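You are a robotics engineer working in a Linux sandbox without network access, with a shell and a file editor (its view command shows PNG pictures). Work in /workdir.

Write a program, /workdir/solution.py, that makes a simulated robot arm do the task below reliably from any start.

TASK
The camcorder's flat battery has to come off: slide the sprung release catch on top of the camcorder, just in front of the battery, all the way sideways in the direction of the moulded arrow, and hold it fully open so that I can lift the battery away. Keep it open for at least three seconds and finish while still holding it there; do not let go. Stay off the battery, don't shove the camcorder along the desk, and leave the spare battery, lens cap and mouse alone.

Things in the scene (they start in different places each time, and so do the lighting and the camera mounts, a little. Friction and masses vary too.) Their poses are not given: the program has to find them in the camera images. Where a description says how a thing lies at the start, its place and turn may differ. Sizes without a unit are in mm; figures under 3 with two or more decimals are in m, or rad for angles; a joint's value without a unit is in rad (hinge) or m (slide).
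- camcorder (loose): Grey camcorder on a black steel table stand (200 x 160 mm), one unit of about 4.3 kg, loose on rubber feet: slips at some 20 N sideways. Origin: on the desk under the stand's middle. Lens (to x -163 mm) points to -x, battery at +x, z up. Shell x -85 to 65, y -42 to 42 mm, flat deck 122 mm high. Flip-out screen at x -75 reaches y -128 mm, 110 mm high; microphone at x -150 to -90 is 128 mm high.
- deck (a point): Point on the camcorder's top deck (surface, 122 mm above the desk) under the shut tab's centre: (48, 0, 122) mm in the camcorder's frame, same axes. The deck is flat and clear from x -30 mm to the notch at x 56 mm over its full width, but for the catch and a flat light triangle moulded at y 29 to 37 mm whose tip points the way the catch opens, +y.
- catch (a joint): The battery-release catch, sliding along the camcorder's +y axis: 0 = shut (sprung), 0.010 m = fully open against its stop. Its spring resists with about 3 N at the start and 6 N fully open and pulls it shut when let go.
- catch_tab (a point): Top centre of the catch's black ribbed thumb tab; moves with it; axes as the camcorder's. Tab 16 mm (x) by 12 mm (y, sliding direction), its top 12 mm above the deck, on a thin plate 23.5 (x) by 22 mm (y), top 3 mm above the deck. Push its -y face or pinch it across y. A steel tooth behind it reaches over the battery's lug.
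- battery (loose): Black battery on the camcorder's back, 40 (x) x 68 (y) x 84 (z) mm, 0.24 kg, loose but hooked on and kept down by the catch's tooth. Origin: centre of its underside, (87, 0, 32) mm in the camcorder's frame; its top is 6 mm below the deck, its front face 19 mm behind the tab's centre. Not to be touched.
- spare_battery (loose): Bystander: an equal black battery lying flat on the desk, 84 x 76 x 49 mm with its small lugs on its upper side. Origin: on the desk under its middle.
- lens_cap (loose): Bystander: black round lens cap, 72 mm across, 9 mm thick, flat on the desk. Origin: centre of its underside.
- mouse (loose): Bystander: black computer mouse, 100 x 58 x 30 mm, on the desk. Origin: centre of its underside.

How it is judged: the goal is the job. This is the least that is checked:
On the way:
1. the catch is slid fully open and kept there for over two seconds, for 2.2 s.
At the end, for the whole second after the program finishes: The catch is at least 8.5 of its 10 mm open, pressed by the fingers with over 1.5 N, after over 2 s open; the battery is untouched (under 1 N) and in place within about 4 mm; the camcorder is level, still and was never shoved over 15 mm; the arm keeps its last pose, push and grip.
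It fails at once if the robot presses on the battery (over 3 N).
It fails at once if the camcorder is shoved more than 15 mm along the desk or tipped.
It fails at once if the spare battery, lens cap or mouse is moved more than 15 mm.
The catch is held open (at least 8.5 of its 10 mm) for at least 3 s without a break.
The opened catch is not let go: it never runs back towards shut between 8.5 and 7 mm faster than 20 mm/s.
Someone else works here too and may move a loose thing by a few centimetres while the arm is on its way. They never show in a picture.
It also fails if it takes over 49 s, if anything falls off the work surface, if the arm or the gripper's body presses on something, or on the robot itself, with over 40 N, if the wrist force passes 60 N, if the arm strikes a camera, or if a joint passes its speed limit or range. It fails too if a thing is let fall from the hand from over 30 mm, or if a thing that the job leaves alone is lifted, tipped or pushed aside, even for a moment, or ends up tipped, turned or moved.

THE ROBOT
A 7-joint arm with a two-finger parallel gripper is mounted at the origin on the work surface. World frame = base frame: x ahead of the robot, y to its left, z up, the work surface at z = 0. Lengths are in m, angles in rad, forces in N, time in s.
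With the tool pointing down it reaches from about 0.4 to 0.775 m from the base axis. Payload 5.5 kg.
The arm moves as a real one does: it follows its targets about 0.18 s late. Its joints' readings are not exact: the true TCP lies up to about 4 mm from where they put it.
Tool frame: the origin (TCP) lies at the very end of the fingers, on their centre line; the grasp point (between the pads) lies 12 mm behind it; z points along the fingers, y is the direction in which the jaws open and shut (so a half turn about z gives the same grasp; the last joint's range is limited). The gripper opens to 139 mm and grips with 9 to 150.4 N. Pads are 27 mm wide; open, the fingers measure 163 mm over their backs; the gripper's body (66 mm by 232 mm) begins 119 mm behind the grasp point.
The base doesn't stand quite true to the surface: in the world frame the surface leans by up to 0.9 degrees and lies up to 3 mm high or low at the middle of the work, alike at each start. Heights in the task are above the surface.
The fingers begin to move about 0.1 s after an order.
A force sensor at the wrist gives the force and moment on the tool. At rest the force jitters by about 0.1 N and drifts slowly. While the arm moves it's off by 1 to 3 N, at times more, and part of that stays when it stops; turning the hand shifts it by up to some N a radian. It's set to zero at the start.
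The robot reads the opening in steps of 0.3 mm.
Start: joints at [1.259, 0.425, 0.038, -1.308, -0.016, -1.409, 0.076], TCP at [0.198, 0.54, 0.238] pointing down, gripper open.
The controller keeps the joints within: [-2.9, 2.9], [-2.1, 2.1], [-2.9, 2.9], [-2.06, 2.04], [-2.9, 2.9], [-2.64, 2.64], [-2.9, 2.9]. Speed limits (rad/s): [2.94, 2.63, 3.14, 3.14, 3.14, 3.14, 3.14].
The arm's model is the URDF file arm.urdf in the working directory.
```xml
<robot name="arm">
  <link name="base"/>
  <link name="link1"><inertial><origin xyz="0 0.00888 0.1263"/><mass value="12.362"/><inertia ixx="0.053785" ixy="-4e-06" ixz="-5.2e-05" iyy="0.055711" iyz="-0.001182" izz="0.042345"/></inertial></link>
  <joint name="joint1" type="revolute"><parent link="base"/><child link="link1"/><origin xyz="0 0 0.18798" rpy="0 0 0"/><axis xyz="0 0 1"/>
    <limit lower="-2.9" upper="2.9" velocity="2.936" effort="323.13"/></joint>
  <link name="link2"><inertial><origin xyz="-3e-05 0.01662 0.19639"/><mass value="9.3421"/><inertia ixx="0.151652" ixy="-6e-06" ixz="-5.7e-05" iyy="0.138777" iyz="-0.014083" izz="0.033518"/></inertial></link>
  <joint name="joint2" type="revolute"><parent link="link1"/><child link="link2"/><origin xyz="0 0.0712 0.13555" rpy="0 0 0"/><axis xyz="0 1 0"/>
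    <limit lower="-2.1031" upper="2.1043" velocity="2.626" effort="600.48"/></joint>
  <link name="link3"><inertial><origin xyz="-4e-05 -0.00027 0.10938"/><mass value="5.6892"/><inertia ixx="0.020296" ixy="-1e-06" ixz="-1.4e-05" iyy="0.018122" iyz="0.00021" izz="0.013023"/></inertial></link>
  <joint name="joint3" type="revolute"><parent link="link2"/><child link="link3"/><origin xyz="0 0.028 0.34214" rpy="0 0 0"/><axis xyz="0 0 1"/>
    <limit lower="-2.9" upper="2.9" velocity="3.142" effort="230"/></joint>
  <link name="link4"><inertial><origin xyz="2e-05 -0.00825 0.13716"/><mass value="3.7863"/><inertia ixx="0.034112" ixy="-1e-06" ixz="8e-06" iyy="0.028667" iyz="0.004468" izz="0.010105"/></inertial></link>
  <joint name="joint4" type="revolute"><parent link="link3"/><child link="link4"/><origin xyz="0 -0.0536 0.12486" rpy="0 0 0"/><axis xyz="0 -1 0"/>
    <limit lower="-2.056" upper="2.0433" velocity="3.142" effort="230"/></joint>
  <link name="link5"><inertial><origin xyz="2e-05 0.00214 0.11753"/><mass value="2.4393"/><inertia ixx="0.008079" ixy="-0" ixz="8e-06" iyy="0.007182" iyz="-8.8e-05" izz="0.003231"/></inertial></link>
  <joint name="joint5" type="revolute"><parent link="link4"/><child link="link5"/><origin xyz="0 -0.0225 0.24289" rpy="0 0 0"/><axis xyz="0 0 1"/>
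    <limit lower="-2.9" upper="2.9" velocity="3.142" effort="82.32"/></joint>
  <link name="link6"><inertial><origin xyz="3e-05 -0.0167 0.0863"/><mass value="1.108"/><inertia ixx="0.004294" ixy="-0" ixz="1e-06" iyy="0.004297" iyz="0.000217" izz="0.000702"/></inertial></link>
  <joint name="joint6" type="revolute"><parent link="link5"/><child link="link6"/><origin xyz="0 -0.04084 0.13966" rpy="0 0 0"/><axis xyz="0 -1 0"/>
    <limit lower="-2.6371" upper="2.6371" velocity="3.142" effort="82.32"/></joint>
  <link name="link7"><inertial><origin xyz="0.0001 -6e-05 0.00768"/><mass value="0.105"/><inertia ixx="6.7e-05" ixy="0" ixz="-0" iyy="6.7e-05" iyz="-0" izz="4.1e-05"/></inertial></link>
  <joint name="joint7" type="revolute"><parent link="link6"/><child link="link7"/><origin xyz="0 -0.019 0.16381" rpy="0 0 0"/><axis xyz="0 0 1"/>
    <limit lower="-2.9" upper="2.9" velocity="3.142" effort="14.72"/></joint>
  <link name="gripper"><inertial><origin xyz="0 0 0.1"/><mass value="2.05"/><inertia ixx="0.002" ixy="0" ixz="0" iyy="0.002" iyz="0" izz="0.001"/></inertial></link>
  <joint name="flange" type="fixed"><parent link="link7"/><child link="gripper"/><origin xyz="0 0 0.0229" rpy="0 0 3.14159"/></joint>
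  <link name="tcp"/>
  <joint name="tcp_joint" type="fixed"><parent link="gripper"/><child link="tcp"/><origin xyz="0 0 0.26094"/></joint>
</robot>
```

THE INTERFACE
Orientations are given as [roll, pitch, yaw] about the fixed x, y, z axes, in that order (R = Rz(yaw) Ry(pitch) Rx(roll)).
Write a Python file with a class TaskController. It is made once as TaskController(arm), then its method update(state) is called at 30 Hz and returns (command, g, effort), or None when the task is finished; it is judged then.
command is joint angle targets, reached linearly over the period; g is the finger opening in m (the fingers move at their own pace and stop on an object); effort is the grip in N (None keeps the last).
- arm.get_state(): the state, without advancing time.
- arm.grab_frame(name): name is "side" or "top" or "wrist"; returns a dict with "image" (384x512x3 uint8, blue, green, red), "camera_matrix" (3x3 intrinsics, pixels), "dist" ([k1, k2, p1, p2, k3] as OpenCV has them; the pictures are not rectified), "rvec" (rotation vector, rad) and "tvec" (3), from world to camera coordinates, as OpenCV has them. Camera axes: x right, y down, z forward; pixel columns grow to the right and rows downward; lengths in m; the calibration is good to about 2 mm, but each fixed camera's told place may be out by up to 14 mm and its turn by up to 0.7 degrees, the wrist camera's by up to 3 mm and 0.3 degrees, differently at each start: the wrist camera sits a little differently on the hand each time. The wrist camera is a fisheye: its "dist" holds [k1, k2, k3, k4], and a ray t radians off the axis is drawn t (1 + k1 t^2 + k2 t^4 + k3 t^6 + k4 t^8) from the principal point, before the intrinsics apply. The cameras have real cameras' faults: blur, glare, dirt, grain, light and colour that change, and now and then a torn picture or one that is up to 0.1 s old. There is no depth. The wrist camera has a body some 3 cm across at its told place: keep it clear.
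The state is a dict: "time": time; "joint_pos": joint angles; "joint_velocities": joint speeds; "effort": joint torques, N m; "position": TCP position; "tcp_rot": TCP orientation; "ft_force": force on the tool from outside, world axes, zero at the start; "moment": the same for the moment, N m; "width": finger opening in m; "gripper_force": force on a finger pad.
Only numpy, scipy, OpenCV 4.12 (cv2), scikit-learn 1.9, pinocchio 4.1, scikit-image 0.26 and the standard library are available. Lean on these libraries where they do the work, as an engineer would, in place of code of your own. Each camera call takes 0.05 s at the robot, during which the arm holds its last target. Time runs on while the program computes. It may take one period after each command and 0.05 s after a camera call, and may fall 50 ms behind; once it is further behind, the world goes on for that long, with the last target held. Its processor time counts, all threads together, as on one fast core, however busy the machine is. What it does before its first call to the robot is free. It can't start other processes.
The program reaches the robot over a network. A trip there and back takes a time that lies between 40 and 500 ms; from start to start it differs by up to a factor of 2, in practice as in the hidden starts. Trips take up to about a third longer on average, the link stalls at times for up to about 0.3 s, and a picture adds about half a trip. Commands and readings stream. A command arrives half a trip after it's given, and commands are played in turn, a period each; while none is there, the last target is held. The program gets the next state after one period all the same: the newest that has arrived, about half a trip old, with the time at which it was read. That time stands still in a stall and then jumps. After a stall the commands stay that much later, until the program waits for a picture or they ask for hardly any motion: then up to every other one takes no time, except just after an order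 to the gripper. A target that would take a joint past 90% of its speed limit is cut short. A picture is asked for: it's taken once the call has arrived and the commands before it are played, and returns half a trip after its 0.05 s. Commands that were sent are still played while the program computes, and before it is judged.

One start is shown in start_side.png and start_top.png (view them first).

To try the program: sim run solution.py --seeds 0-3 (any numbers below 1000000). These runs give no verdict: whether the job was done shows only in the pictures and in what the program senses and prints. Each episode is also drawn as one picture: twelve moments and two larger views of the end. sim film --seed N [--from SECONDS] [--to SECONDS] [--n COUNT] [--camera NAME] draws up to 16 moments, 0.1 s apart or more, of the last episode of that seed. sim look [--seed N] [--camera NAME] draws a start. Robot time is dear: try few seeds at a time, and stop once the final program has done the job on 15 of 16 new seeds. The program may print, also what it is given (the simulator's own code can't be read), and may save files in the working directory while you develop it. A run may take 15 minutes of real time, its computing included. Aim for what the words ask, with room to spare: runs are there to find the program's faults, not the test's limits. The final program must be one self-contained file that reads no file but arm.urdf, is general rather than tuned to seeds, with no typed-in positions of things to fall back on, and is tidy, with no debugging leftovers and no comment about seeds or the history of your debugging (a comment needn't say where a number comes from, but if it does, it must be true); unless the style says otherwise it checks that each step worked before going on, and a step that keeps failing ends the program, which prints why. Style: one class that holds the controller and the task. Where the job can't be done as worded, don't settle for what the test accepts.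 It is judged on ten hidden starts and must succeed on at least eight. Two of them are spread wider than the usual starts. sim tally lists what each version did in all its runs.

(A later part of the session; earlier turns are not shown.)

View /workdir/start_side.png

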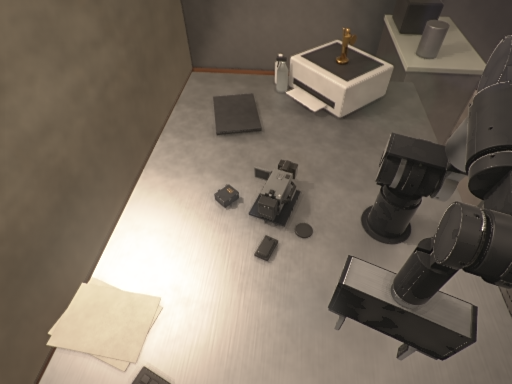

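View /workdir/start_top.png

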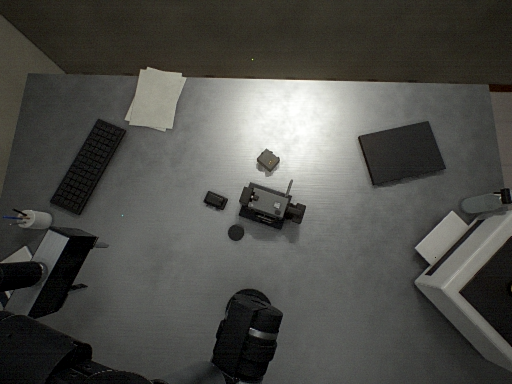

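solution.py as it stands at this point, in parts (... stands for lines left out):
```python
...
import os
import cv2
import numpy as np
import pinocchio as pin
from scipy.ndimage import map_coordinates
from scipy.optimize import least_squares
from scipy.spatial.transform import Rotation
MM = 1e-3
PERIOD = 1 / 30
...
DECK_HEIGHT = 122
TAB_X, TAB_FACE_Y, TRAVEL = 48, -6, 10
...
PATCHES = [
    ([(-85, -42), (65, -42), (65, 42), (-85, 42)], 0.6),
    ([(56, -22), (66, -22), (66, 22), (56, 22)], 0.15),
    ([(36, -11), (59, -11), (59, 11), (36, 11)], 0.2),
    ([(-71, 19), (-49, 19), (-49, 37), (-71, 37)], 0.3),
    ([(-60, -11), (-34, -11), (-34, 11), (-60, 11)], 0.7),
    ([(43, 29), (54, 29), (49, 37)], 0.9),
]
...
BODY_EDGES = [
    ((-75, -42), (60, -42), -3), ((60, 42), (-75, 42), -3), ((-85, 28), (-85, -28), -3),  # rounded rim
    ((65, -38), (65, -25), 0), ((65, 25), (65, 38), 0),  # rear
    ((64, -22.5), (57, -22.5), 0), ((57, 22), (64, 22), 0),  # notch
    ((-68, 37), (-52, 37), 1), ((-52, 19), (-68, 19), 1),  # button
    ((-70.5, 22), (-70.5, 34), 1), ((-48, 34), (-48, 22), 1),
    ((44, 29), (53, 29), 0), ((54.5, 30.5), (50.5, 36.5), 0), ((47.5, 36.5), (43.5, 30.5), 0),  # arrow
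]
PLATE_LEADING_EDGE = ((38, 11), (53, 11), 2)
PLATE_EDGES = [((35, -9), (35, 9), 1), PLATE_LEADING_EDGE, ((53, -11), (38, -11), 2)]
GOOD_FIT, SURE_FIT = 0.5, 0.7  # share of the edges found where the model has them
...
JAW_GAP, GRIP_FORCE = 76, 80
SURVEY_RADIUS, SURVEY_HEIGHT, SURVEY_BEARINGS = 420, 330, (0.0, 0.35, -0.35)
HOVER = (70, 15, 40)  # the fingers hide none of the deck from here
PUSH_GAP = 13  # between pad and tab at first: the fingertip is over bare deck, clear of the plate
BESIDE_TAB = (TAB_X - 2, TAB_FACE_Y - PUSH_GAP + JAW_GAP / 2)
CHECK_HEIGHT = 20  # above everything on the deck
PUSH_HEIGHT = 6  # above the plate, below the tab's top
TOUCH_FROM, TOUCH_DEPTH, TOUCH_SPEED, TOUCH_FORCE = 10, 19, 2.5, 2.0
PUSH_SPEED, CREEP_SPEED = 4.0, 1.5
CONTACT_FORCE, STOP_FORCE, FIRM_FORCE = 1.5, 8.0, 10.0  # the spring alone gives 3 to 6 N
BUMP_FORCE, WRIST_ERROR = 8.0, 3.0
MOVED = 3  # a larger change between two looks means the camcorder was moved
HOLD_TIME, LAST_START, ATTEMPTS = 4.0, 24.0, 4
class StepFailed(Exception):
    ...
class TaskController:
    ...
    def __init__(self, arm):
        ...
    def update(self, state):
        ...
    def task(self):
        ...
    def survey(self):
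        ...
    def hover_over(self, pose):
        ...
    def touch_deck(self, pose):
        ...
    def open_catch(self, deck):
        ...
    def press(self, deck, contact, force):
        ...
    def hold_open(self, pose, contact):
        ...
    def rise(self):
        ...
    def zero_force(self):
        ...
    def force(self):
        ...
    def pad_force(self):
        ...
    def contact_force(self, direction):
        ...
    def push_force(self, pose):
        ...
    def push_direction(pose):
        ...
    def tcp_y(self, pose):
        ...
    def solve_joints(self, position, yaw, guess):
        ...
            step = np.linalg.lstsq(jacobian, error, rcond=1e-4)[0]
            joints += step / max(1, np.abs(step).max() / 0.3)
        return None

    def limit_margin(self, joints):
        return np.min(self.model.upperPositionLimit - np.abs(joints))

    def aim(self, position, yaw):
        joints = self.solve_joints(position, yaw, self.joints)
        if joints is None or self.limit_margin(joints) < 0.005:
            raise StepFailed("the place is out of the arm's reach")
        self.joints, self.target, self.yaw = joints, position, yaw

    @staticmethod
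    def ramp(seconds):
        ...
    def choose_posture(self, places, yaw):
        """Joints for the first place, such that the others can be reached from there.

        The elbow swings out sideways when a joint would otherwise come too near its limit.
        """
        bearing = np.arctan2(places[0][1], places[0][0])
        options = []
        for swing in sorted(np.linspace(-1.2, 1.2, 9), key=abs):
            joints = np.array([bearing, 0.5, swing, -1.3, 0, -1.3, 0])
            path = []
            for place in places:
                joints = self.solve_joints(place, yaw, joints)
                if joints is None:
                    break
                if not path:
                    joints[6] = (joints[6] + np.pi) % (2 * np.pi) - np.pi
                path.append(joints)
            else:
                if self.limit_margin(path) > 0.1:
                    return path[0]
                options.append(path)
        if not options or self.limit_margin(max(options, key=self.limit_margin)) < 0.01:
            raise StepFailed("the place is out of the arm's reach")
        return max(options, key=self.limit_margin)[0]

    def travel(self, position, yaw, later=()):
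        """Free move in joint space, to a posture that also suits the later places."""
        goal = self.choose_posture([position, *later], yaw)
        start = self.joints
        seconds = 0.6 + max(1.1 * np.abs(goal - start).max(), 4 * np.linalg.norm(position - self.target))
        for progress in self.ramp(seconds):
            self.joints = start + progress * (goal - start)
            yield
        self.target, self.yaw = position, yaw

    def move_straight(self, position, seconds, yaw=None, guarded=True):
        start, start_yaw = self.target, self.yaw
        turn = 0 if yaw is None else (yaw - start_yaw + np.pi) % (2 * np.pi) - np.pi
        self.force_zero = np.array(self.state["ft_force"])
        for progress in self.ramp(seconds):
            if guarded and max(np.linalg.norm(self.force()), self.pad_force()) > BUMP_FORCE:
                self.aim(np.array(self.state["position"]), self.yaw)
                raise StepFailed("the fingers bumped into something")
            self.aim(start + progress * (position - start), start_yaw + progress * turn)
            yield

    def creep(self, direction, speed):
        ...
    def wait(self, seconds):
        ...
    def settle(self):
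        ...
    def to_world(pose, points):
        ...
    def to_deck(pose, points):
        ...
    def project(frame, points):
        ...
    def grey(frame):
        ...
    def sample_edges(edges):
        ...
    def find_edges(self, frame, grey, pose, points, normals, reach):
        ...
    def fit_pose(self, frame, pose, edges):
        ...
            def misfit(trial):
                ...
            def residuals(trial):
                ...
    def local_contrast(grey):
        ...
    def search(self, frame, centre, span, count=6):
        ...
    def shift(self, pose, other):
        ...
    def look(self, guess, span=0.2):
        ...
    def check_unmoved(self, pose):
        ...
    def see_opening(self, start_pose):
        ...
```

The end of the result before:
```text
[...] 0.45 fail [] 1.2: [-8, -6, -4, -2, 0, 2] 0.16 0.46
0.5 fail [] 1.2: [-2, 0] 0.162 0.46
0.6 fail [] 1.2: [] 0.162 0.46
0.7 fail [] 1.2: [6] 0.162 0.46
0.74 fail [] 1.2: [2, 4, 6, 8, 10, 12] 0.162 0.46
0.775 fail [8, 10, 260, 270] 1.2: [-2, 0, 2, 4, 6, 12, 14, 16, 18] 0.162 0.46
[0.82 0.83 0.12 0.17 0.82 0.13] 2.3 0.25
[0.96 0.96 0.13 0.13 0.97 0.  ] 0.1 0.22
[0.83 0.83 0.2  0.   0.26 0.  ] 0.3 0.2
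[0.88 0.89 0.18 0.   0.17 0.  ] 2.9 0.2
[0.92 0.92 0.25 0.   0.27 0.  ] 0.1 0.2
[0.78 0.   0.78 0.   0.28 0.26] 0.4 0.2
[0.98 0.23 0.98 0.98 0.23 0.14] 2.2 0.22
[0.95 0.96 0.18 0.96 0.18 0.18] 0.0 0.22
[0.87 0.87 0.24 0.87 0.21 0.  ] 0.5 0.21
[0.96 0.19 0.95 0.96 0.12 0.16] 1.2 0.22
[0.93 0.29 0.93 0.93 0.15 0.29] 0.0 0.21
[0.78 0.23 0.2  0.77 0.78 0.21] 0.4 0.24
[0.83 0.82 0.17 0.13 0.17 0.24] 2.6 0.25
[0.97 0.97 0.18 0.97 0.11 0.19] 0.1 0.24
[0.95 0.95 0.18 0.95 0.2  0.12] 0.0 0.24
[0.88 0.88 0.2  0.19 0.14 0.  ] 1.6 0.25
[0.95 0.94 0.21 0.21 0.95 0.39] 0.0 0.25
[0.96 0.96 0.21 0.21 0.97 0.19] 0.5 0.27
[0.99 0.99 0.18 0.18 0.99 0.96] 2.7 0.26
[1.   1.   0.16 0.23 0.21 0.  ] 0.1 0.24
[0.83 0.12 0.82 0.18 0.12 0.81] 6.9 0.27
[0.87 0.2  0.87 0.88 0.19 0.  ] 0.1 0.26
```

```bash
cd /workdir; python - <<'E'
s=open('solution.py').read()
def rep(a,b):
    global s
    assert s.count(a)==1,a
    s=s.replace(a,b)
rep(s[s.index("    def travel("):s.index("    def move_straight(")],'''    def travel(self, position, yaw, later=()):
        """Go straight there, changing on the way to a posture that also suits the later places."""
        start, origin = self.joints, self.target
        goal = self.choose_posture([position, *later], yaw)
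        seconds = 0.6 + max(1.1 * np.abs(goal - start).max(), 4 * np.linalg.norm(position - origin))
        for progress in self.ramp(seconds):
            posture = start + progress * (goal - start)
            pin.framesForwardKinematics(self.model, self.data, posture)
            heading = pin.rpy.matrixToRpy(self.data.oMf[self.tcp_frame].rotation)[2]
            self.aim(origin + progress * (position - origin), heading, posture)
            yield

''')
rep('''    def aim(self, position, yaw):
        joints = self.solve_joints(position, yaw, self.joints)
''','''    def aim(self, position, yaw, posture=None):
        joints = self.solve_joints(position, yaw, self.joints if posture is None else posture)
''')
rep("key=abs):","key=lambda swing: abs(swing - self.joints[2])):")
open('solution.py','w').write(s)
E
python -m dev.t8
cat > dev/t10.py <<'E'
import solution as S,numpy as np
from dev.fake import A
rng=np.random.default_rng(0);fails=0;vmax=0;flips=0
for i in range(400):
    T=S.TaskController(A()); T.state['ft_force']=np.zeros(3)
    r=rng.uniform(.42,.72);b=rng.uniform(-.5,.5);y=b+rng.uniform(-.3,.3) if i%2 else rng.uniform(0,6.3)
    p=np.array([r*np.cos(b),r*np.sin(b),.122,y]);q=T.joints
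    def go(*a):
        global q,vmax
        for _ in T.travel(*a): vmax=max(vmax,(abs(T.joints-q)*30/T.model.velocityLimit).max());q=T.joints
    try:
        go(np.array([.42,0,.33]),0)
        for k in range(2):
            q7=T.joints[6];go(T.to_world(p,S.HOVER),p[3]+np.pi,T.to_world(p,[(46,19,0),(46,44,0)]));p=p+rng.uniform(-1,1,4)*[.025,.025,0,.15]
        flips+=abs(q7-T.joints[6])>3
        go(np.array([.395,.144,.33]),.35)
    except S.StepFailed: fails+=1;print(k,round(r,2),round(b,2),round(y-b,2),T.joints.round(2))
print(fails,vmax,flips)
E
python -m dev.t10
```

```text
0.39 fail [] 1.2: [-10, -8, -6, -4, -2, 0, 2, 4, 6, 8] 0.162 0.5
0.4 fail [] 1.2: [-10, -8, -6, -4, -2, 0, 2, 4, 6] 0.162 0.5
0.42 fail [] 1.2: [-10, -8, -6, -4, -2, 0, 2, 4] 0.162 0.5
0.45 fail [] 1.2: [-8, -6, -4, -2, 0, 2] 0.162 0.5
0.5 fail [] 1.2: [-2, 0] 0.162 0.49
0.6 fail [] 1.2: [] 0.162 0.46
0.7 fail [] 1.2: [6] 0.162 0.46
0.74 fail [] 1.2: [2, 4, 6, 8, 10, 12] 0.162 0.47
0.775 fail [8, 10, 260, 270] 1.2: [-2, 0, 2, 4, 6, 12, 14, 16, 18] 0.162 0.47
1 0.71 0.34 -0.05 [ 0.1   0.91  0.9  -0.74 -0.67 -1.69 -2.78]
1 0.72 0.33 0.28 [ 0.46  1.27 -1.2  -0.22  1.15 -1.78  2.78]
2 0.546425230556712 13
```

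```bash
cd /workdir; (sed 's/np.linspace(-1.2, 1.2, 9)/(np.linspace(-1.2, 1.2, 9) if abs(np.sin(yaw))>.3 or len(places)==1 else [1.2,-1.2])/' solution.py; cat dev/wrap.txt; cat <<'E'
    n=0
    def hover_over(s,p):
        s.n+=1
        if s.n==1: p=p+[.03,-.025,0,.1]
        return (yield from super().hover_over(p))
E
) > dbg.py; sim run dbg.py --seeds 6-7; cat solution.py; awk 'length>110' solution.py
```

```text
seed 6: ran (31.28 s, 0.16 s of it while the program computed)
  peaks (forces smoothed over 0.04 s; joint_speed as a share of its limit): {'wrist_N': 11.63, 'joint_speed': 0.46}
  printed:
    look 4.0 2 [ 0.5302 -0.0013  0.1195  0.1496]
    look 7.8 2 [ 0.5303 -0.003   0.1208  0.1513]
    look 9.2 2 [ 0.5308 -0.0028  0.1211  0.1515]
    look 10.8 2 [ 0.5309 -0.0024  0.1209  0.1496]
    look 17.6 2 [ 0.5307 -0.0025  0.1213  0.1534]
    deck 0.1211 vis-touch -0.0
    contact err -0.6 [ 0.62  1.04 -1.2  -1.22  0.94 -1.45  2.52]
    Holding the catch open: pushed 10.5 mm with at least 9.0 N; seen 9.5 mm open, camcorder moved 0.5 mm.
seed 7: ran (31.81 s, 0.11 s of it while the program computed)
  peaks (forces smoothed over 0.04 s; joint_speed as a share of its limit): {'wrist_N': 12.05, 'joint_speed': 0.45}
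  printed:
    look 3.7 2 [0.4422 0.0127 0.1178 5.7043]
    look 8.0 2 [0.4426 0.0101 0.1191 5.7088]
    look 9.5 2 [0.4429 0.0104 0.1192 5.7077]
    look 11.0 2 [0.443  0.0108 0.1192 5.7066]
    look 17.7 2 [0.4428 0.0106 0.12   5.7043]
    deck 0.1199 vis-touch -0.7
    contact err 0.9 [ 0.12  0.37 -0.   -1.7   0.   -1.07 -2.45]
    Holding the catch open: pushed 10.5 mm with at least 9.7 N; seen 9.5 mm open, camcorder moved 0.6 mm.
seed 6 drawn, picture: /workdir/pics/film_15_6.png
seed 7 drawn, picture: /workdir/pics/film_15_7.png
2 run
"""Slide the camcorder's battery catch open and hold it against its stop.

The wrist camera finds the camcorder's deck, a light touch gives the deck's height, and one
finger pad pushes the tab's -y face until the stop is felt. A picture then confirms the travel.

A camcorder pose is [x, y, z, yaw]: the world place of the deck's point above the camcorder's
origin, and its heading. "Deck coordinates" have the camcorder's axes, with z = 0 on the deck.
"""
import os

import cv2
import numpy as np
import pinocchio as pin
from scipy.ndimage import map_coordinates
from scipy.optimize import least_squares
from scipy.spatial.transform import Rotation

MM = 1e-3
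PERIOD = 1 / 30

# The camcorder, in deck coordinates (mm).
DECK_HEIGHT = 122
TAB_X, TAB_FACE_Y, TRAVEL = 48, -6, 10
# Patches of the view from above, in painting order: corners and brightness.
PATCHES = [
    ([(-85, -42), (65, -42), (65, 42), (-85, 42)], 0.6),
    ([(56, -22), (66, -22), (66, 22), (56, 22)], 0.15),
    ([(36, -11), (59, -11), (59, 11), (36, 11)], 0.2),
    ([(-71, 19), (-49, 19), (-49, 37), (-71, 37)], 0.3),
    ([(-60, -11), (-34, -11), (-34, 11), (-60, 11)], 0.7),
    ([(43, 29), (54, 29), (49, 37)], 0.9),
]
# Edges as (start, end, height), each with its brighter side on the left.
BODY_EDGES = [
    ((-75, -42), (60, -42), -3), ((60, 42), (-75, 42), -3), ((-85, 28), (-85, -28), -3),  # rounded rim
    ((65, -38), (65, -25), 0), ((65, 25), (65, 38), 0),  # rear
    ((64, -22.5), (57, -22.5), 0), ((57, 22), (64, 22), 0),  # notch
    ((-68, 37), (-52, 37), 1), ((-52, 19), (-68, 19), 1),  # button
    ((-70.5, 22), (-70.5, 34), 1), ((-48, 34), (-48, 22), 1),
    ((44, 29), (53, 29), 0), ((54.5, 30.5), (50.5, 36.5), 0), ((47.5, 36.5), (43.5, 30.5), 0),  # arrow
]
PLATE_LEADING_EDGE = ((38, 11), (53, 11), 2)
PLATE_EDGES = [((35, -9), (35, 9), 1), PLATE_LEADING_EDGE, ((53, -11), (38, -11), 2)]
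GOOD_FIT, SURE_FIT = 0.5, 0.7  # share of the edges found where the model has them

# The approach (mm, N, rad, s). Places over the camcorder are the TCP's, in deck coordinates.
JAW_GAP, GRIP_FORCE = 76, 80
SURVEY_RADIUS, SURVEY_HEIGHT, SURVEY_BEARINGS = 420, 330, (0.0, 0.35, -0.35)
HOVER = (70, 15, 40)  # the fingers hide none of the deck from here
PUSH_GAP = 13  # between pad and tab at first: the fingertip is over bare deck, clear of the plate
BESIDE_TAB = (TAB_X - 2, TAB_FACE_Y - PUSH_GAP + JAW_GAP / 2)
CHECK_HEIGHT = 20  # above everything on the deck
PUSH_HEIGHT = 6  # above the plate, below the tab's top
TOUCH_FROM, TOUCH_DEPTH, TOUCH_SPEED, TOUCH_FORCE = 10, 19, 2.5, 2.0
PUSH_SPEED, CREEP_SPEED = 4.0, 1.5
CONTACT_FORCE, STOP_FORCE, FIRM_FORCE = 1.5, 8.0, 10.0  # the spring alone gives 3 to 6 N
BUMP_FORCE, WRIST_ERROR = 8.0, 3.0
MOVED = 3  # a larger change between two looks means the camcorder was moved
HOLD_TIME, LAST_START, ATTEMPTS = 4.0, 24.0, 4


class StepFailed(Exception):
    """A step did not have the effect it should have had."""


class TaskController:
    """Each step is a generator that yields once per control period."""

    def __init__(self, arm):
        self.arm = arm
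        urdf = os.path.join(os.path.dirname(os.path.abspath(__file__)), "arm.urdf")
        self.model = pin.buildModelFromUrdf(urdf if os.path.exists(urdf) else "arm.urdf")
        self.data = self.model.createData()
        self.tcp_frame = self.model.getFrameId("tcp")
        self.body_edges = self.sample_edges(BODY_EDGES)
        self.shut_edges = self.sample_edges(BODY_EDGES + PLATE_EDGES)

        self.state = arm.get_state()
        self.fresh = True  # whether the state is newer than the one before it
        self.joints = np.array(self.state["joint_pos"], float)
        self.target = np.array(self.state["position"], float)
        self.yaw = self.state["tcp_rot"][2]
        self.force_zero = np.zeros(3)
        self.steps = self.task()

    def update(self, state):
        self.fresh = state["time"] > self.state["time"]
        self.state = state
        try:
            next(self.steps)
        except StopIteration:
            return None
        except StepFailed as failure:
            print(f"Stopped: {failure}.")
            return None
        return self.joints.copy(), JAW_GAP * MM, GRIP_FORCE

    # ---- the task ----

    def task(self):
        pose = None
        for attempt in range(1, ATTEMPTS + 1):
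            try:
                if pose is None:
                    pose = yield from self.survey()
                pose = yield from self.hover_over(pose)
                deck = yield from self.touch_deck(pose)
                contact = yield from self.open_catch(deck)
                break
            except StepFailed as failure:
                print(f"Attempt {attempt}: {failure}.")
                yield from self.rise()
                if self.state["time"] > LAST_START:
                    raise StepFailed("no time for another attempt")
                pose = None if pose is None else (yield from self.look(pose))
        else:
            raise StepFailed("every attempt failed")
        yield from self.hold_open(pose, contact)

    def survey(self):
        """Find the camcorder from high above the desk."""
        for bearing in SURVEY_BEARINGS:
            outward = np.array([np.cos(bearing), np.sin(bearing), 0])
            yield from self.travel(MM * (SURVEY_RADIUS * outward + [0, 0, SURVEY_HEIGHT]), bearing)
            middle = np.append(0.6 * outward + [0, 0, DECK_HEIGHT * MM], 0)
            pose = yield from self.look(middle, span=0.5)
            if pose is not None:
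                return pose
        raise StepFailed("the camcorder is not to be seen")

    def hover_over(self, pose):
        """Come to rest above the catch, camera on the lens side, and measure the pose from there."""
        for _ in range(3):
            level = np.array([pose[0], pose[1], DECK_HEIGHT * MM, pose[3]])
            push = [(*BESIDE_TAB, 0), (BESIDE_TAB[0], BESIDE_TAB[1] + PUSH_GAP + TRAVEL + 2, 0)]
            yield from self.travel(self.to_world(level, HOVER), pose[3] + np.pi, self.to_world(level, push))
            before, pose = pose, (yield from self.look(pose))
            if pose is None:
                raise StepFailed("the camcorder is not under the hand")
            if self.shift(before, pose) < 5 * MOVED:
                return pose
        raise StepFailed("the camcorder keeps moving")

    def touch_deck(self, pose):
        """Feel for the deck, then rise to face the tab. Returns the pose with the height felt."""
        yield from self.move_straight(self.to_world(pose, (*BESIDE_TAB, CHECK_HEIGHT)), 0.9, pose[3] + np.pi)
        yield from self.check_unmoved(pose)
        yield from self.move_straight(self.to_world(pose, (*BESIDE_TAB, TOUCH_FROM)), 0.9)
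        yield from self.settle()
        yield from self.zero_force()
        floor = self.target[2] - TOUCH_DEPTH * MM
        while self.contact_force([0, 0, -1]) < TOUCH_FORCE:
            if self.target[2] < floor:
                raise StepFailed("the deck was not felt")
            yield from self.creep([0, 0, -1], TOUCH_SPEED)
        deck = pose.copy()
        deck[2] = self.state["position"][2]
        yield from self.move_straight(self.to_world(deck, (*BESIDE_TAB, PUSH_HEIGHT)), 0.4, guarded=False)
        yield from self.check_unmoved(pose)
        return deck

    def open_catch(self, deck):
        """Push the tab up to its stop. Returns the TCP's y (deck coordinates) at first contact."""
        yield from self.zero_force()
        while self.push_force(deck) < CONTACT_FORCE:
            if self.to_deck(deck, self.target)[1] > BESIDE_TAB[1] + PUSH_GAP + 8:
                raise StepFailed("the tab was not felt")
            yield from self.creep(self.push_direction(deck), PUSH_SPEED)
        contact = self.tcp_y(deck)
        yield from self.press(deck, contact, STOP_FORCE)
        if self.tcp_y(deck) - contact < TRAVEL - 1:
            yield from self.press(deck, contact, FIRM_FORCE)
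        travel = self.tcp_y(deck) - contact
        if travel < TRAVEL - 3:
            while self.to_deck(deck, self.target)[1] > contact - 2:
                yield from self.creep(-self.push_direction(deck), PUSH_SPEED)
            raise StepFailed(f"the finger was blocked after {travel:.1f} mm")
        return contact

    def press(self, deck, contact, force):
        """Push on, slowly near the stop, until the force is reached or the travel is used up."""
        while self.push_force(deck) < force and self.tcp_y(deck) - contact < TRAVEL + 2:
            ordered = self.to_deck(deck, self.target)[1] - contact
            speed = PUSH_SPEED if ordered < TRAVEL - 1 else CREEP_SPEED
            yield from self.creep(self.push_direction(deck), speed)
        yield from self.wait(0.4)

    def hold_open(self, pose, contact):
        """Keep the catch on its stop for the whole holding time, and confirm it by touch and sight."""
        for force in (STOP_FORCE, FIRM_FORCE):
            yield from self.press(pose, contact, force)
            opening, shove = yield from self.see_opening(pose)
            since, weakest = self.state["time"], np.inf
            while self.state["time"] < since + HOLD_TIME:
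                weakest = min(weakest, self.push_force(pose))
                yield
            travel = self.tcp_y(pose) - contact
            sight = "the pictures are unclear" if opening is None else (
                f"seen {opening:.1f} mm open, camcorder moved {shove:.1f} mm")
            report = f"pushed {travel:.1f} mm with at least {weakest:.1f} N; {sight}"
            on_stop = weakest > STOP_FORCE - 1 and travel > TRAVEL - 1
            if on_stop and (opening is None or opening > TRAVEL - 1.5):
                print(f"Holding the catch open: {report}.")
                return
        raise StepFailed(f"still holding the catch, but it is not confirmed fully open: {report}")

    def rise(self):
        """Go straight up, clear of the camcorder."""
        height = max(self.target[2], (DECK_HEIGHT + HOVER[2]) * MM)
        yield from self.move_straight(np.append(self.target[:2], height), 0.8, guarded=False)

    # ---- touch ----

    def zero_force(self):
        readings = []
        for _ in range(6):
            readings.append(self.state["ft_force"])
            yield
        self.force_zero = np.mean(readings, axis=0)

    def force(self):
        return self.state["ft_force"] - self.force_zero

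    def pad_force(self):
        """Force on the two pads together: the gripper reports their mean."""
        return 2 * self.state["gripper_force"]

    def contact_force(self, direction):
        """Resistance to moving that way: the pads' reading, or the wrist's less its possible error."""
        return max(self.pad_force(), -self.force() @ direction - WRIST_ERROR)

    def push_force(self, pose):
        return self.contact_force(self.push_direction(pose))

    @staticmethod
    def push_direction(pose):
        return np.array([-np.sin(pose[3]), np.cos(pose[3]), 0])

    def tcp_y(self, pose):
        return self.to_deck(pose, self.state["position"])[1]

    # ---- motion ----

    def solve_joints(self, position, yaw, guess):
        """Joints that put the tool there, pointing down, with joint 3 as in the guess; or None."""
        rotation = pin.rpy.rpyToMatrix(np.pi, 0, yaw)
        joints = guess.copy()
        for _ in range(50):
            jacobian = pin.computeFrameJacobian(self.model, self.data, joints, self.tcp_frame,
                                                pin.LOCAL_WORLD_ALIGNED)
            tool = pin.updateFramePlacement(self.model, self.data, self.tcp_frame)
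            error = np.append(position - tool.translation, pin.log3(rotation @ tool.rotation.T))
            if np.abs(error).max() < 1e-6:
                return joints
            jacobian[:, 2] = 0
            step = np.linalg.lstsq(jacobian, error, rcond=1e-4)[0]
            joints += step / max(1, np.abs(step).max() / 0.3)
        return None

    def limit_margin(self, joints):
        return np.min(self.model.upperPositionLimit - np.abs(joints))

    def aim(self, position, yaw, posture=None):
        joints = self.solve_joints(position, yaw, self.joints if posture is None else posture)
        if joints is None or self.limit_margin(joints) < 0.005:
            raise StepFailed("the place is out of the arm's reach")
        self.joints, self.target, self.yaw = joints, position, yaw

    @staticmethod
    def ramp(seconds):
        """Minimum-jerk progress from 0 to 1, one value per period."""
        t = np.linspace(0, 1, int(seconds / PERIOD) + 1)[1:]
        return t ** 3 * (10 - 15 * t + 6 * t ** 2)

    def choose_posture(self, places, yaw):
        """Joints for the first place, such that the others can be reached from there.

        The elbow swings out sideways when a joint would otherwise come too near its limit.
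        """
        bearing = np.arctan2(places[0][1], places[0][0])
        options = []
        for swing in sorted(np.linspace(-1.2, 1.2, 9), key=lambda swing: abs(swing - self.joints[2])):
            joints = np.array([bearing, 0.5, swing, -1.3, 0, -1.3, 0])
            path = []
            for place in places:
                joints = self.solve_joints(place, yaw, joints)
                if joints is None:
                    break
                if not path:
                    joints[6] = (joints[6] + np.pi) % (2 * np.pi) - np.pi
                path.append(joints)
            else:
                if self.limit_margin(path) > 0.1:
                    return path[0]
                options.append(path)
        if not options or self.limit_margin(max(options, key=self.limit_margin)) < 0.01:
            raise StepFailed("the place is out of the arm's reach")
        return max(options, key=self.limit_margin)[0]

    def travel(self, position, yaw, later=()):
        """Go straight there, changing on the way to a posture that also suits the later places."""
        start, origin = self.joints, self.target
        goal = self.choose_posture([position, *later], yaw)
        seconds = 0.6 + max(1.1 * np.abs(goal - start).max(), 4 * np.linalg.norm(position - origin))
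        for progress in self.ramp(seconds):
            posture = start + progress * (goal - start)
            pin.framesForwardKinematics(self.model, self.data, posture)
            heading = pin.rpy.matrixToRpy(self.data.oMf[self.tcp_frame].rotation)[2]
            self.aim(origin + progress * (position - origin), heading, posture)
            yield

    def move_straight(self, position, seconds, yaw=None, guarded=True):
        start, start_yaw = self.target, self.yaw
        turn = 0 if yaw is None else (yaw - start_yaw + np.pi) % (2 * np.pi) - np.pi
        self.force_zero = np.array(self.state["ft_force"])
        for progress in self.ramp(seconds):
            if guarded and max(np.linalg.norm(self.force()), self.pad_force()) > BUMP_FORCE:
                self.aim(np.array(self.state["position"]), self.yaw)
                raise StepFailed("the fingers bumped into something")
            self.aim(start + progress * (position - start), start_yaw + progress * turn)
            yield

    def creep(self, direction, speed):
        """One period of slow motion (mm/s); none while the link stalls."""
        if self.fresh:
            self.aim(self.target + np.multiply(direction, speed * MM * PERIOD), self.yaw)
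        yield

    def wait(self, seconds):
        for _ in range(round(seconds / PERIOD)):
            yield

    def settle(self):
        """Wait until the arm has caught up with its target."""
        for _ in range(round(2 / PERIOD)):
            if np.abs(self.state["joint_pos"] - self.joints).max() < 0.003:
                yield from self.wait(0.2)
                return
            yield
        raise StepFailed("the arm did not reach its target")

    # ---- vision ----

    @staticmethod
    def to_world(pose, points):
        """Deck coordinates (mm) to world coordinates (m)."""
        turn = Rotation.from_euler("z", pose[3]).as_matrix()
        return pose[:3] + MM * np.asarray(points, float) @ turn.T

    @staticmethod
    def to_deck(pose, points):
        """World coordinates (m) to deck coordinates (mm)."""
        turn = Rotation.from_euler("z", pose[3]).as_matrix()
        return (points - pose[:3]) @ turn / MM

    @staticmethod
    def project(frame, points):
        pixels, _ = cv2.fisheye.projectPoints(
            np.ascontiguousarray(points).reshape(-1, 1, 3),
            *(np.asarray(frame[key], float) for key in ("rvec", "tvec", "camera_matrix", "dist")))
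        return pixels.reshape(*points.shape[:-1], 2)

    @staticmethod
    def grey(frame):
        grey = cv2.cvtColor(frame["image"], cv2.COLOR_BGR2GRAY).astype(np.float32)
        return cv2.GaussianBlur(grey, (0, 0), 0.6)

    @staticmethod
    def sample_edges(edges):
        """Points along the edges, their normals towards the bright side, and their edge's index."""
        points, normals, index = [], [], []
        for i, (start, end, height) in enumerate(edges):
            along = np.subtract(end, start)
            length = np.linalg.norm(along)
            count = int(np.clip(length / 2, 4, 16))
            points += [(*point, height) for point in np.linspace(start, end, count)]
            normals += [(-along[1] / length, along[0] / length, 0)] * count
            index += [i] * count
        return np.array(points), np.array(normals), np.array(index)

    def find_edges(self, frame, grey, pose, points, normals, reach):
        """How far along each normal (mm) the sharpest rise in brightness is, and if it is clear."""
        step = 0.25
        offsets = np.arange(-reach - 1, reach + 1 + step / 2, step)
        rays = points[:, None] + offsets[:, None] * normals[:, None]
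        pixels = self.project(frame, self.to_world(pose, rays))
        profile = map_coordinates(grey, [pixels[..., 1], pixels[..., 0]], order=1, mode="nearest")
        rise = profile[:, 8:] - profile[:, :-8]
        best = rise.argmax(axis=1)
        clear = (best > 0) & (best < rise.shape[1] - 1)
        clear &= rise.max(axis=1) > 0.04 * profile.mean(axis=1) + 1
        return offsets[4:-4][best], clear

    def fit_pose(self, frame, pose, edges):
        """Fit the edge model to a picture. Returns the pose and the share of edges that agree."""
        points, normals, index = edges
        grey = self.grey(frame)
        for reach in (6, 4, 2.5):
            offsets, clear = self.find_edges(frame, grey, pose, points, normals, reach)
            if clear.sum() < 30:
                return pose, 0.0
            seen = self.to_world(pose, points + offsets[:, None] * normals)
            eye = -cv2.Rodrigues(frame["rvec"])[0].T @ np.ravel(frame["tvec"])

            def misfit(trial):
                origin, rays = self.to_deck(trial, eye), self.to_deck(trial, seen)
                scale = (points[:, 2] - origin[2]) / (rays[:, 2] - origin[2])
                return ((origin + scale[:, None] * (rays - origin) - points) * normals).sum(axis=1)

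            def residuals(trial):
                return np.append(misfit(trial)[clear], (trial[2] / MM - DECK_HEIGHT) / 20)

            pose = least_squares(residuals, pose, loss="cauchy", f_scale=reach / 4,
                                 x_scale=[MM, MM, MM, 0.01], max_nfev=8).x
        agrees = clear & (np.abs(misfit(pose)) < 1.2)
        return pose, np.mean(np.bincount(index, agrees) / np.bincount(index))

    @staticmethod
    def local_contrast(grey):
        """Lighter (+1) or darker (-1) than the surroundings, whatever the lighting."""
        log = np.log(grey + 10)
        return np.tanh((log - cv2.GaussianBlur(log, (0, 0), 1.2)) / 0.02)

    def search(self, frame, centre, span, count=6):
        """The best few poses of the deck's template, at any heading, within span (m) of centre."""
        cell = 3
        corner = np.array([-96, -51])
        drawing = np.full((103, 175), 50, np.float32)
        for patch, brightness in PATCHES:
            cv2.fillPoly(drawing, [(np.array(patch) - corner).astype(np.int32)], 255 * brightness)
        template = self.local_contrast(cv2.GaussianBlur(drawing, (0, 0), 2)[::cell, ::cell])
        template -= template.mean()

        half = int(span / MM / cell)
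        axis = np.arange(-half, half + 1) * cell
        plane = np.array([*centre[:2], DECK_HEIGHT * MM, 0])
        grid = np.stack(np.broadcast_arrays(axis[None], axis[:, None], 0), axis=-1)
        pixels = self.project(frame, self.to_world(plane, grid)).astype(np.float32)
        view = self.local_contrast(cv2.remap(self.grey(frame), pixels, None, cv2.INTER_LINEAR))

        found = []
        for degrees in range(0, 360, 5):
            turned = cv2.warpAffine(view, cv2.getRotationMatrix2D((half, half), degrees, 1), view.shape)
            _, score, _, place = cv2.minMaxLoc(cv2.matchTemplate(turned, template, cv2.TM_CCORR))
            plane[3] = np.radians(degrees)
            origin = self.to_world(plane, [*((np.array(place) - half) * cell - corner), 0])
            found.append((score, np.append(origin, plane[3])))
        found.sort(key=lambda item: -item[0])
        return [pose for _, pose in found[:count]]

    def shift(self, pose, other):
        """How far apart (mm) two poses put the tab or the deck's middle."""
        marks = [(TAB_X, 0, 0), (0, 0, 0)]
        apart = self.to_world(pose, marks) - self.to_world(other, marks)
        return np.linalg.norm(apart[:, :2], axis=1).max() / MM

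    def look(self, guess, span=0.2):
        """The camcorder's pose once two pictures agree on it, or None."""
        yield from self.settle()
        seen = []
        for _ in range(4):
            frame = self.arm.grab_frame("wrist")
            pose, share = self.fit_pose(frame, seen[-1] if seen else guess, self.shut_edges)
            if share < SURE_FIT:
                starts = self.search(frame, guess, span)
                fits = [self.fit_pose(frame, start, self.shut_edges) for start in starts]
                pose, share = max(fits + [(pose, share)], key=lambda fit: fit[1])
            yield
            if share >= GOOD_FIT:
                for other in seen:
                    if self.shift(pose, other) < 1.5:
                        return np.append((pose[:3] + other[:3]) / 2, pose[3])
                seen.append(pose)
        return None

    def check_unmoved(self, pose):
        now = yield from self.look(pose)
        if now is None or self.shift(pose, now) > MOVED:
            raise StepFailed("the camcorder is no longer seen where it was")

    def see_opening(self, start_pose):
        """The catch's opening and the camcorder's displacement (mm) as seen, or (None, None)."""
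        points, normals, _ = self.sample_edges([PLATE_LEADING_EDGE])
        middle = TRAVEL / 2 + 1
        results = []
        for _ in range(3):
            frame = self.arm.grab_frame("wrist")
            pose, share = self.fit_pose(frame, start_pose, self.body_edges)
            offsets, clear = self.find_edges(frame, self.grey(frame), pose, points + [0, middle, 0], normals, 8)
            if share >= GOOD_FIT and clear.mean() > 0.5:
                results.append((middle + np.median(offsets[clear]), self.shift(start_pose, pose)))
            yield
        return np.median(results, axis=0) if results else (None, None)
            offsets, clear = self.find_edges(frame, self.grey(frame), pose, points + [0, middle, 0], normals, 8)
```

```bash
cd /workdir; sed -i 's/^            offsets, clear = self.find_edges(frame, self.grey(frame), pose, points + \[0, middle, 0\], normals, 8)/            offsets, clear = self.find_edges(frame, self.grey(frame), pose, midway, normals, 8)/; s/^        middle = TRAVEL \/ 2 + 1$/&\n        midway = points + [0, middle, 0]/' solution.py; tail -14 solution.py; sim run solution.py --seeds 100-105
```

```text
    def see_opening(self, start_pose):
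        """The catch's opening and the camcorder's displacement (mm) as seen, or (None, None)."""
        points, normals, _ = self.sample_edges([PLATE_LEADING_EDGE])
        middle = TRAVEL / 2 + 1
        midway = points + [0, middle, 0]
        results = []
        for _ in range(3):
            frame = self.arm.grab_frame("wrist")
            pose, share = self.fit_pose(frame, start_pose, self.body_edges)
            offsets, clear = self.find_edges(frame, self.grey(frame), pose, midway, normals, 8)
            if share >= GOOD_FIT and clear.mean() > 0.5:
                results.append((middle + np.median(offsets[clear]), self.shift(start_pose, pose)))
            yield
        return np.median(results, axis=0) if results else (None, None)
seed 100: ran (28.82 s, 0.16 s of it while the program computed)
  peaks (forces smoothed over 0.04 s; joint_speed as a share of its limit): {'wrist_N': 10.29, 'joint_speed': 0.43}
  printed:
    Holding the catch open: pushed 10.4 mm with at least 9.1 N; seen 9.0 mm open, camcorder moved 0.7 mm.
seed 101: ran (27.8 s, 0.11 s of it while the program computed)
  peaks (forces smoothed over 0.04 s; joint_speed as a share of its limit): {'wrist_N': 10.32, 'joint_speed': 0.32}
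  printed:
    Holding the catch open: pushed 10.5 mm with at least 9.5 N; seen 9.5 mm open, camcorder moved 1.0 mm.
seed 102: ran (26.03 s, 0.17 s of it while the program computed)
  peaks (forces smoothed over 0.04 s; joint_speed as a share of its limit): {'wrist_N': 10.36, 'joint_speed': 0.29}
  printed:
    Holding the catch open: pushed 10.5 mm with at least 10.0 N; seen 10.0 mm open, camcorder moved 0.8 mm.
seed 103: ran (28.92 s, 0.19 s of it while the program computed)
  peaks (forces smoothed over 0.04 s; joint_speed as a share of its limit): {'wrist_N': 11.98, 'joint_speed': 0.46}
  printed:
    Holding the catch open: pushed 10.5 mm with at least 9.1 N; seen 9.8 mm open, camcorder moved 0.3 mm.
seed 104: ran (29.57 s, 0.13 s of it while the program computed)
  peaks (forces smoothed over 0.04 s; joint_speed as a share of its limit): {'wrist_N': 9.45, 'joint_speed': 0.44}
  printed:
    Holding the catch open: pushed 10.4 mm with at least 9.1 N; seen 10.0 mm open, camcorder moved 0.8 mm.
seed 105: ran (28.31 s, 0.23 s of it while the program computed)
  peaks (forces smoothed over 0.04 s; joint_speed as a share of its limit): {'wrist_N': 10.53, 'joint_speed': 0.38}
  printed:
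    Holding the catch open: pushed 10.5 mm with at least 9.3 N; seen 9.8 mm open, camcorder moved 0.7 mm.
seed 100 drawn, picture: /workdir/pics/film_21_100.png
seed 101 drawn, picture: /workdir/pics/film_21_101.png
seed 102 drawn, picture: /workdir/pics/film_21_102.png
seed 103 drawn, picture: /workdir/pics/film_21_103.png
seed 104 drawn, picture: /workdir/pics/film_21_104.png
seed 105 drawn, picture: /workdir/pics/film_21_105.png
6 run
```

```bash
cd /workdir; sim run solution.py --seeds 106-110 | grep -v drawn; sim run solution.py --seeds 111-115 | grep -v drawn; python - <<'E'
import cv2,glob,numpy as np
im=[]
for s in range(100,116):
    a=cv2.imread(glob.glob(f'pics/film_*_{s}.png')[0])[830:940,225:365]
    a=cv2.resize(a,None,fx=2.8,fy=2.8,interpolation=cv2.INTER_CUBIC);cv2.putText(a,str(s),(4,20),0,.7,(0,255,255),2);im.append(a)
cv2.imwrite('m.png',np.vstack([np.hstack(im[i:i+4]) for i in range(0,16,4)]))
E
sim tally
```

View /workdir/m.png

```text
seed 106: ran (28.66 s, 0.16 s of it while the program computed)
  peaks (forces smoothed over 0.04 s; joint_speed as a share of its limit): {'wrist_N': 9.58, 'joint_speed': 0.29}
  printed:
    Holding the catch open: pushed 10.4 mm with at least 9.0 N; seen 10.2 mm open, camcorder moved 0.8 mm.
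seed 107: ran (26.54 s, 0.12 s of it while the program computed)
  peaks (forces smoothed over 0.04 s; joint_speed as a share of its limit): {'wrist_N': 10.04, 'joint_speed': 0.29}
  printed:
    Holding the catch open: pushed 10.5 mm with at least 9.8 N; seen 9.5 mm open, camcorder moved 0.7 mm.
seed 108: ran (27.63 s, 0.26 s of it while the program computed)
  peaks (forces smoothed over 0.04 s; joint_speed as a share of its limit): {'wrist_N': 10.33, 'joint_speed': 0.41}
  printed:
    Holding the catch open: pushed 10.5 mm with at least 9.2 N; seen 10.0 mm open, camcorder moved 0.8 mm.
seed 109: ran (28.63 s, 0.17 s of it while the program computed)
  peaks (forces smoothed over 0.04 s; joint_speed as a share of its limit): {'wrist_N': 13.49, 'joint_speed': 0.44}
  printed:
    Holding the catch open: pushed 10.4 mm with at least 9.2 N; seen 10.0 mm open, camcorder moved 0.4 mm.
seed 110: ran (29.32 s, 0.12 s of it while the program computed)
  peaks (forces smoothed over 0.04 s; joint_speed as a share of its limit): {'wrist_N': 10.27, 'joint_speed': 0.41}
  printed:
    Holding the catch open: pushed 10.5 mm with at least 9.2 N; seen 10.2 mm open, camcorder moved 0.6 mm.
5 run
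seed 111: ran (26.72 s, 0.17 s of it while the program computed)
  peaks (forces smoothed over 0.04 s; joint_speed as a share of its limit): {'wrist_N': 9.83, 'joint_speed': 0.29}
  printed:
    Holding the catch open: pushed 10.5 mm with at least 9.0 N; seen 9.2 mm open, camcorder moved 0.9 mm.
seed 112: ran (27.35 s, 0.2 s of it while the program computed)
  peaks (forces smoothed over 0.04 s; joint_speed as a share of its limit): {'wrist_N': 9.76, 'joint_speed': 0.29}
  printed:
    Holding the catch open: pushed 10.4 mm with at least 9.3 N; seen 10.0 mm open, camcorder moved 0.8 mm.
seed 113: ran (27.19 s, 0.12 s of it while the program computed)
  peaks (forces smoothed over 0.04 s; joint_speed as a share of its limit): {'wrist_N': 9.39, 'joint_speed': 0.33}
  printed:
    Holding the catch open: pushed 10.4 mm with at least 9.3 N; seen 10.5 mm open, camcorder moved 1.0 mm.
seed 114: ran (28.46 s, 0.12 s of it while the program computed)
  peaks (forces smoothed over 0.04 s; joint_speed as a share of its limit): {'wrist_N': 9.24, 'joint_speed': 0.44}
  printed:
    Holding the catch open: pushed 10.4 mm with at least 9.0 N; seen 9.8 mm open, camcorder moved 0.6 mm.
seed 115: ran (26.29 s, 0.28 s of it while the program computed)
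  peaks (forces smoothed over 0.04 s; joint_speed as a share of its limit): {'wrist_N': 9.72, 'joint_speed': 0.29}
  printed:
    Holding the catch open: pushed 10.4 mm with at least 9.3 N; seen 9.2 mm open, camcorder moved 0.9 mm.
5 run
version 1, dev/p0.py: 1 runs, on seeds 0; peak wrist force 0 N, highest fall 0 mm, largest shift of a thing to be left alone 0 mm
version 2, dev/p1.py: 1 runs, on seeds 0; peak wrist force 1 N, highest fall 0 mm, largest shift of a thing to be left alone 0 mm
version 3, dev/p2.py: 1 runs, on seeds 1; peak wrist force 13 N, highest fall 0 mm, largest shift of a thing to be left alone 0 mm
version 4, dbg.py: 4 runs, on seeds 2-5; peak wrist force 1 N, highest fall 0 mm, largest shift of a thing to be left alone 0 mm
version 5, dbg.py: 4 runs, on seeds 2-5; peak wrist force 13 N, highest fall 0 mm, largest shift of a thing to be left alone 0 mm
version 6, dbg.py: 2 runs, on seeds 6-7; peak wrist force 10 N, highest fall 0 mm, largest shift of a thing to be left alone 0 mm
version 7, dbg.py: 2 runs, on seeds 6-7; peak wrist force 12 N, highest fall 0 mm, largest shift of a thing to be left alone 0 mm
version 8, solution.py as it stands: 16 runs, on seeds 100-115; peak wrist force 14 N, highest fall 0 mm, largest shift of a thing to be left alone 0 mm
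```

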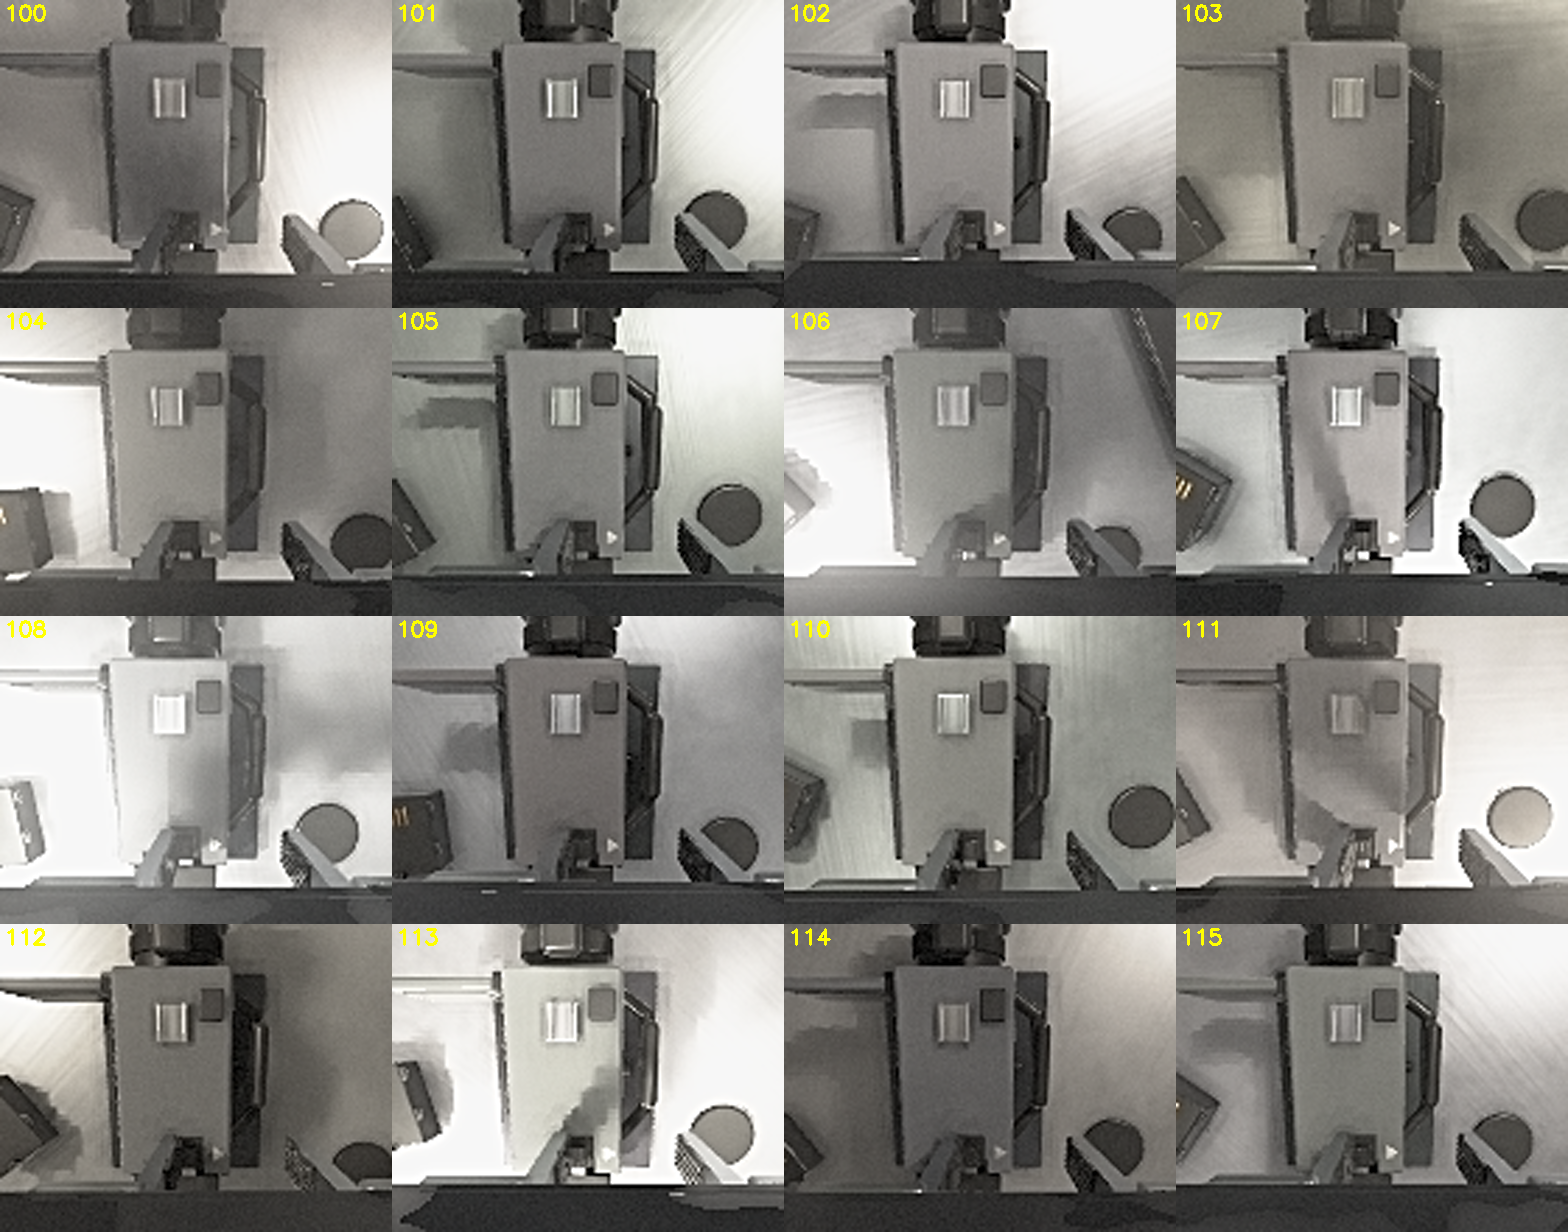

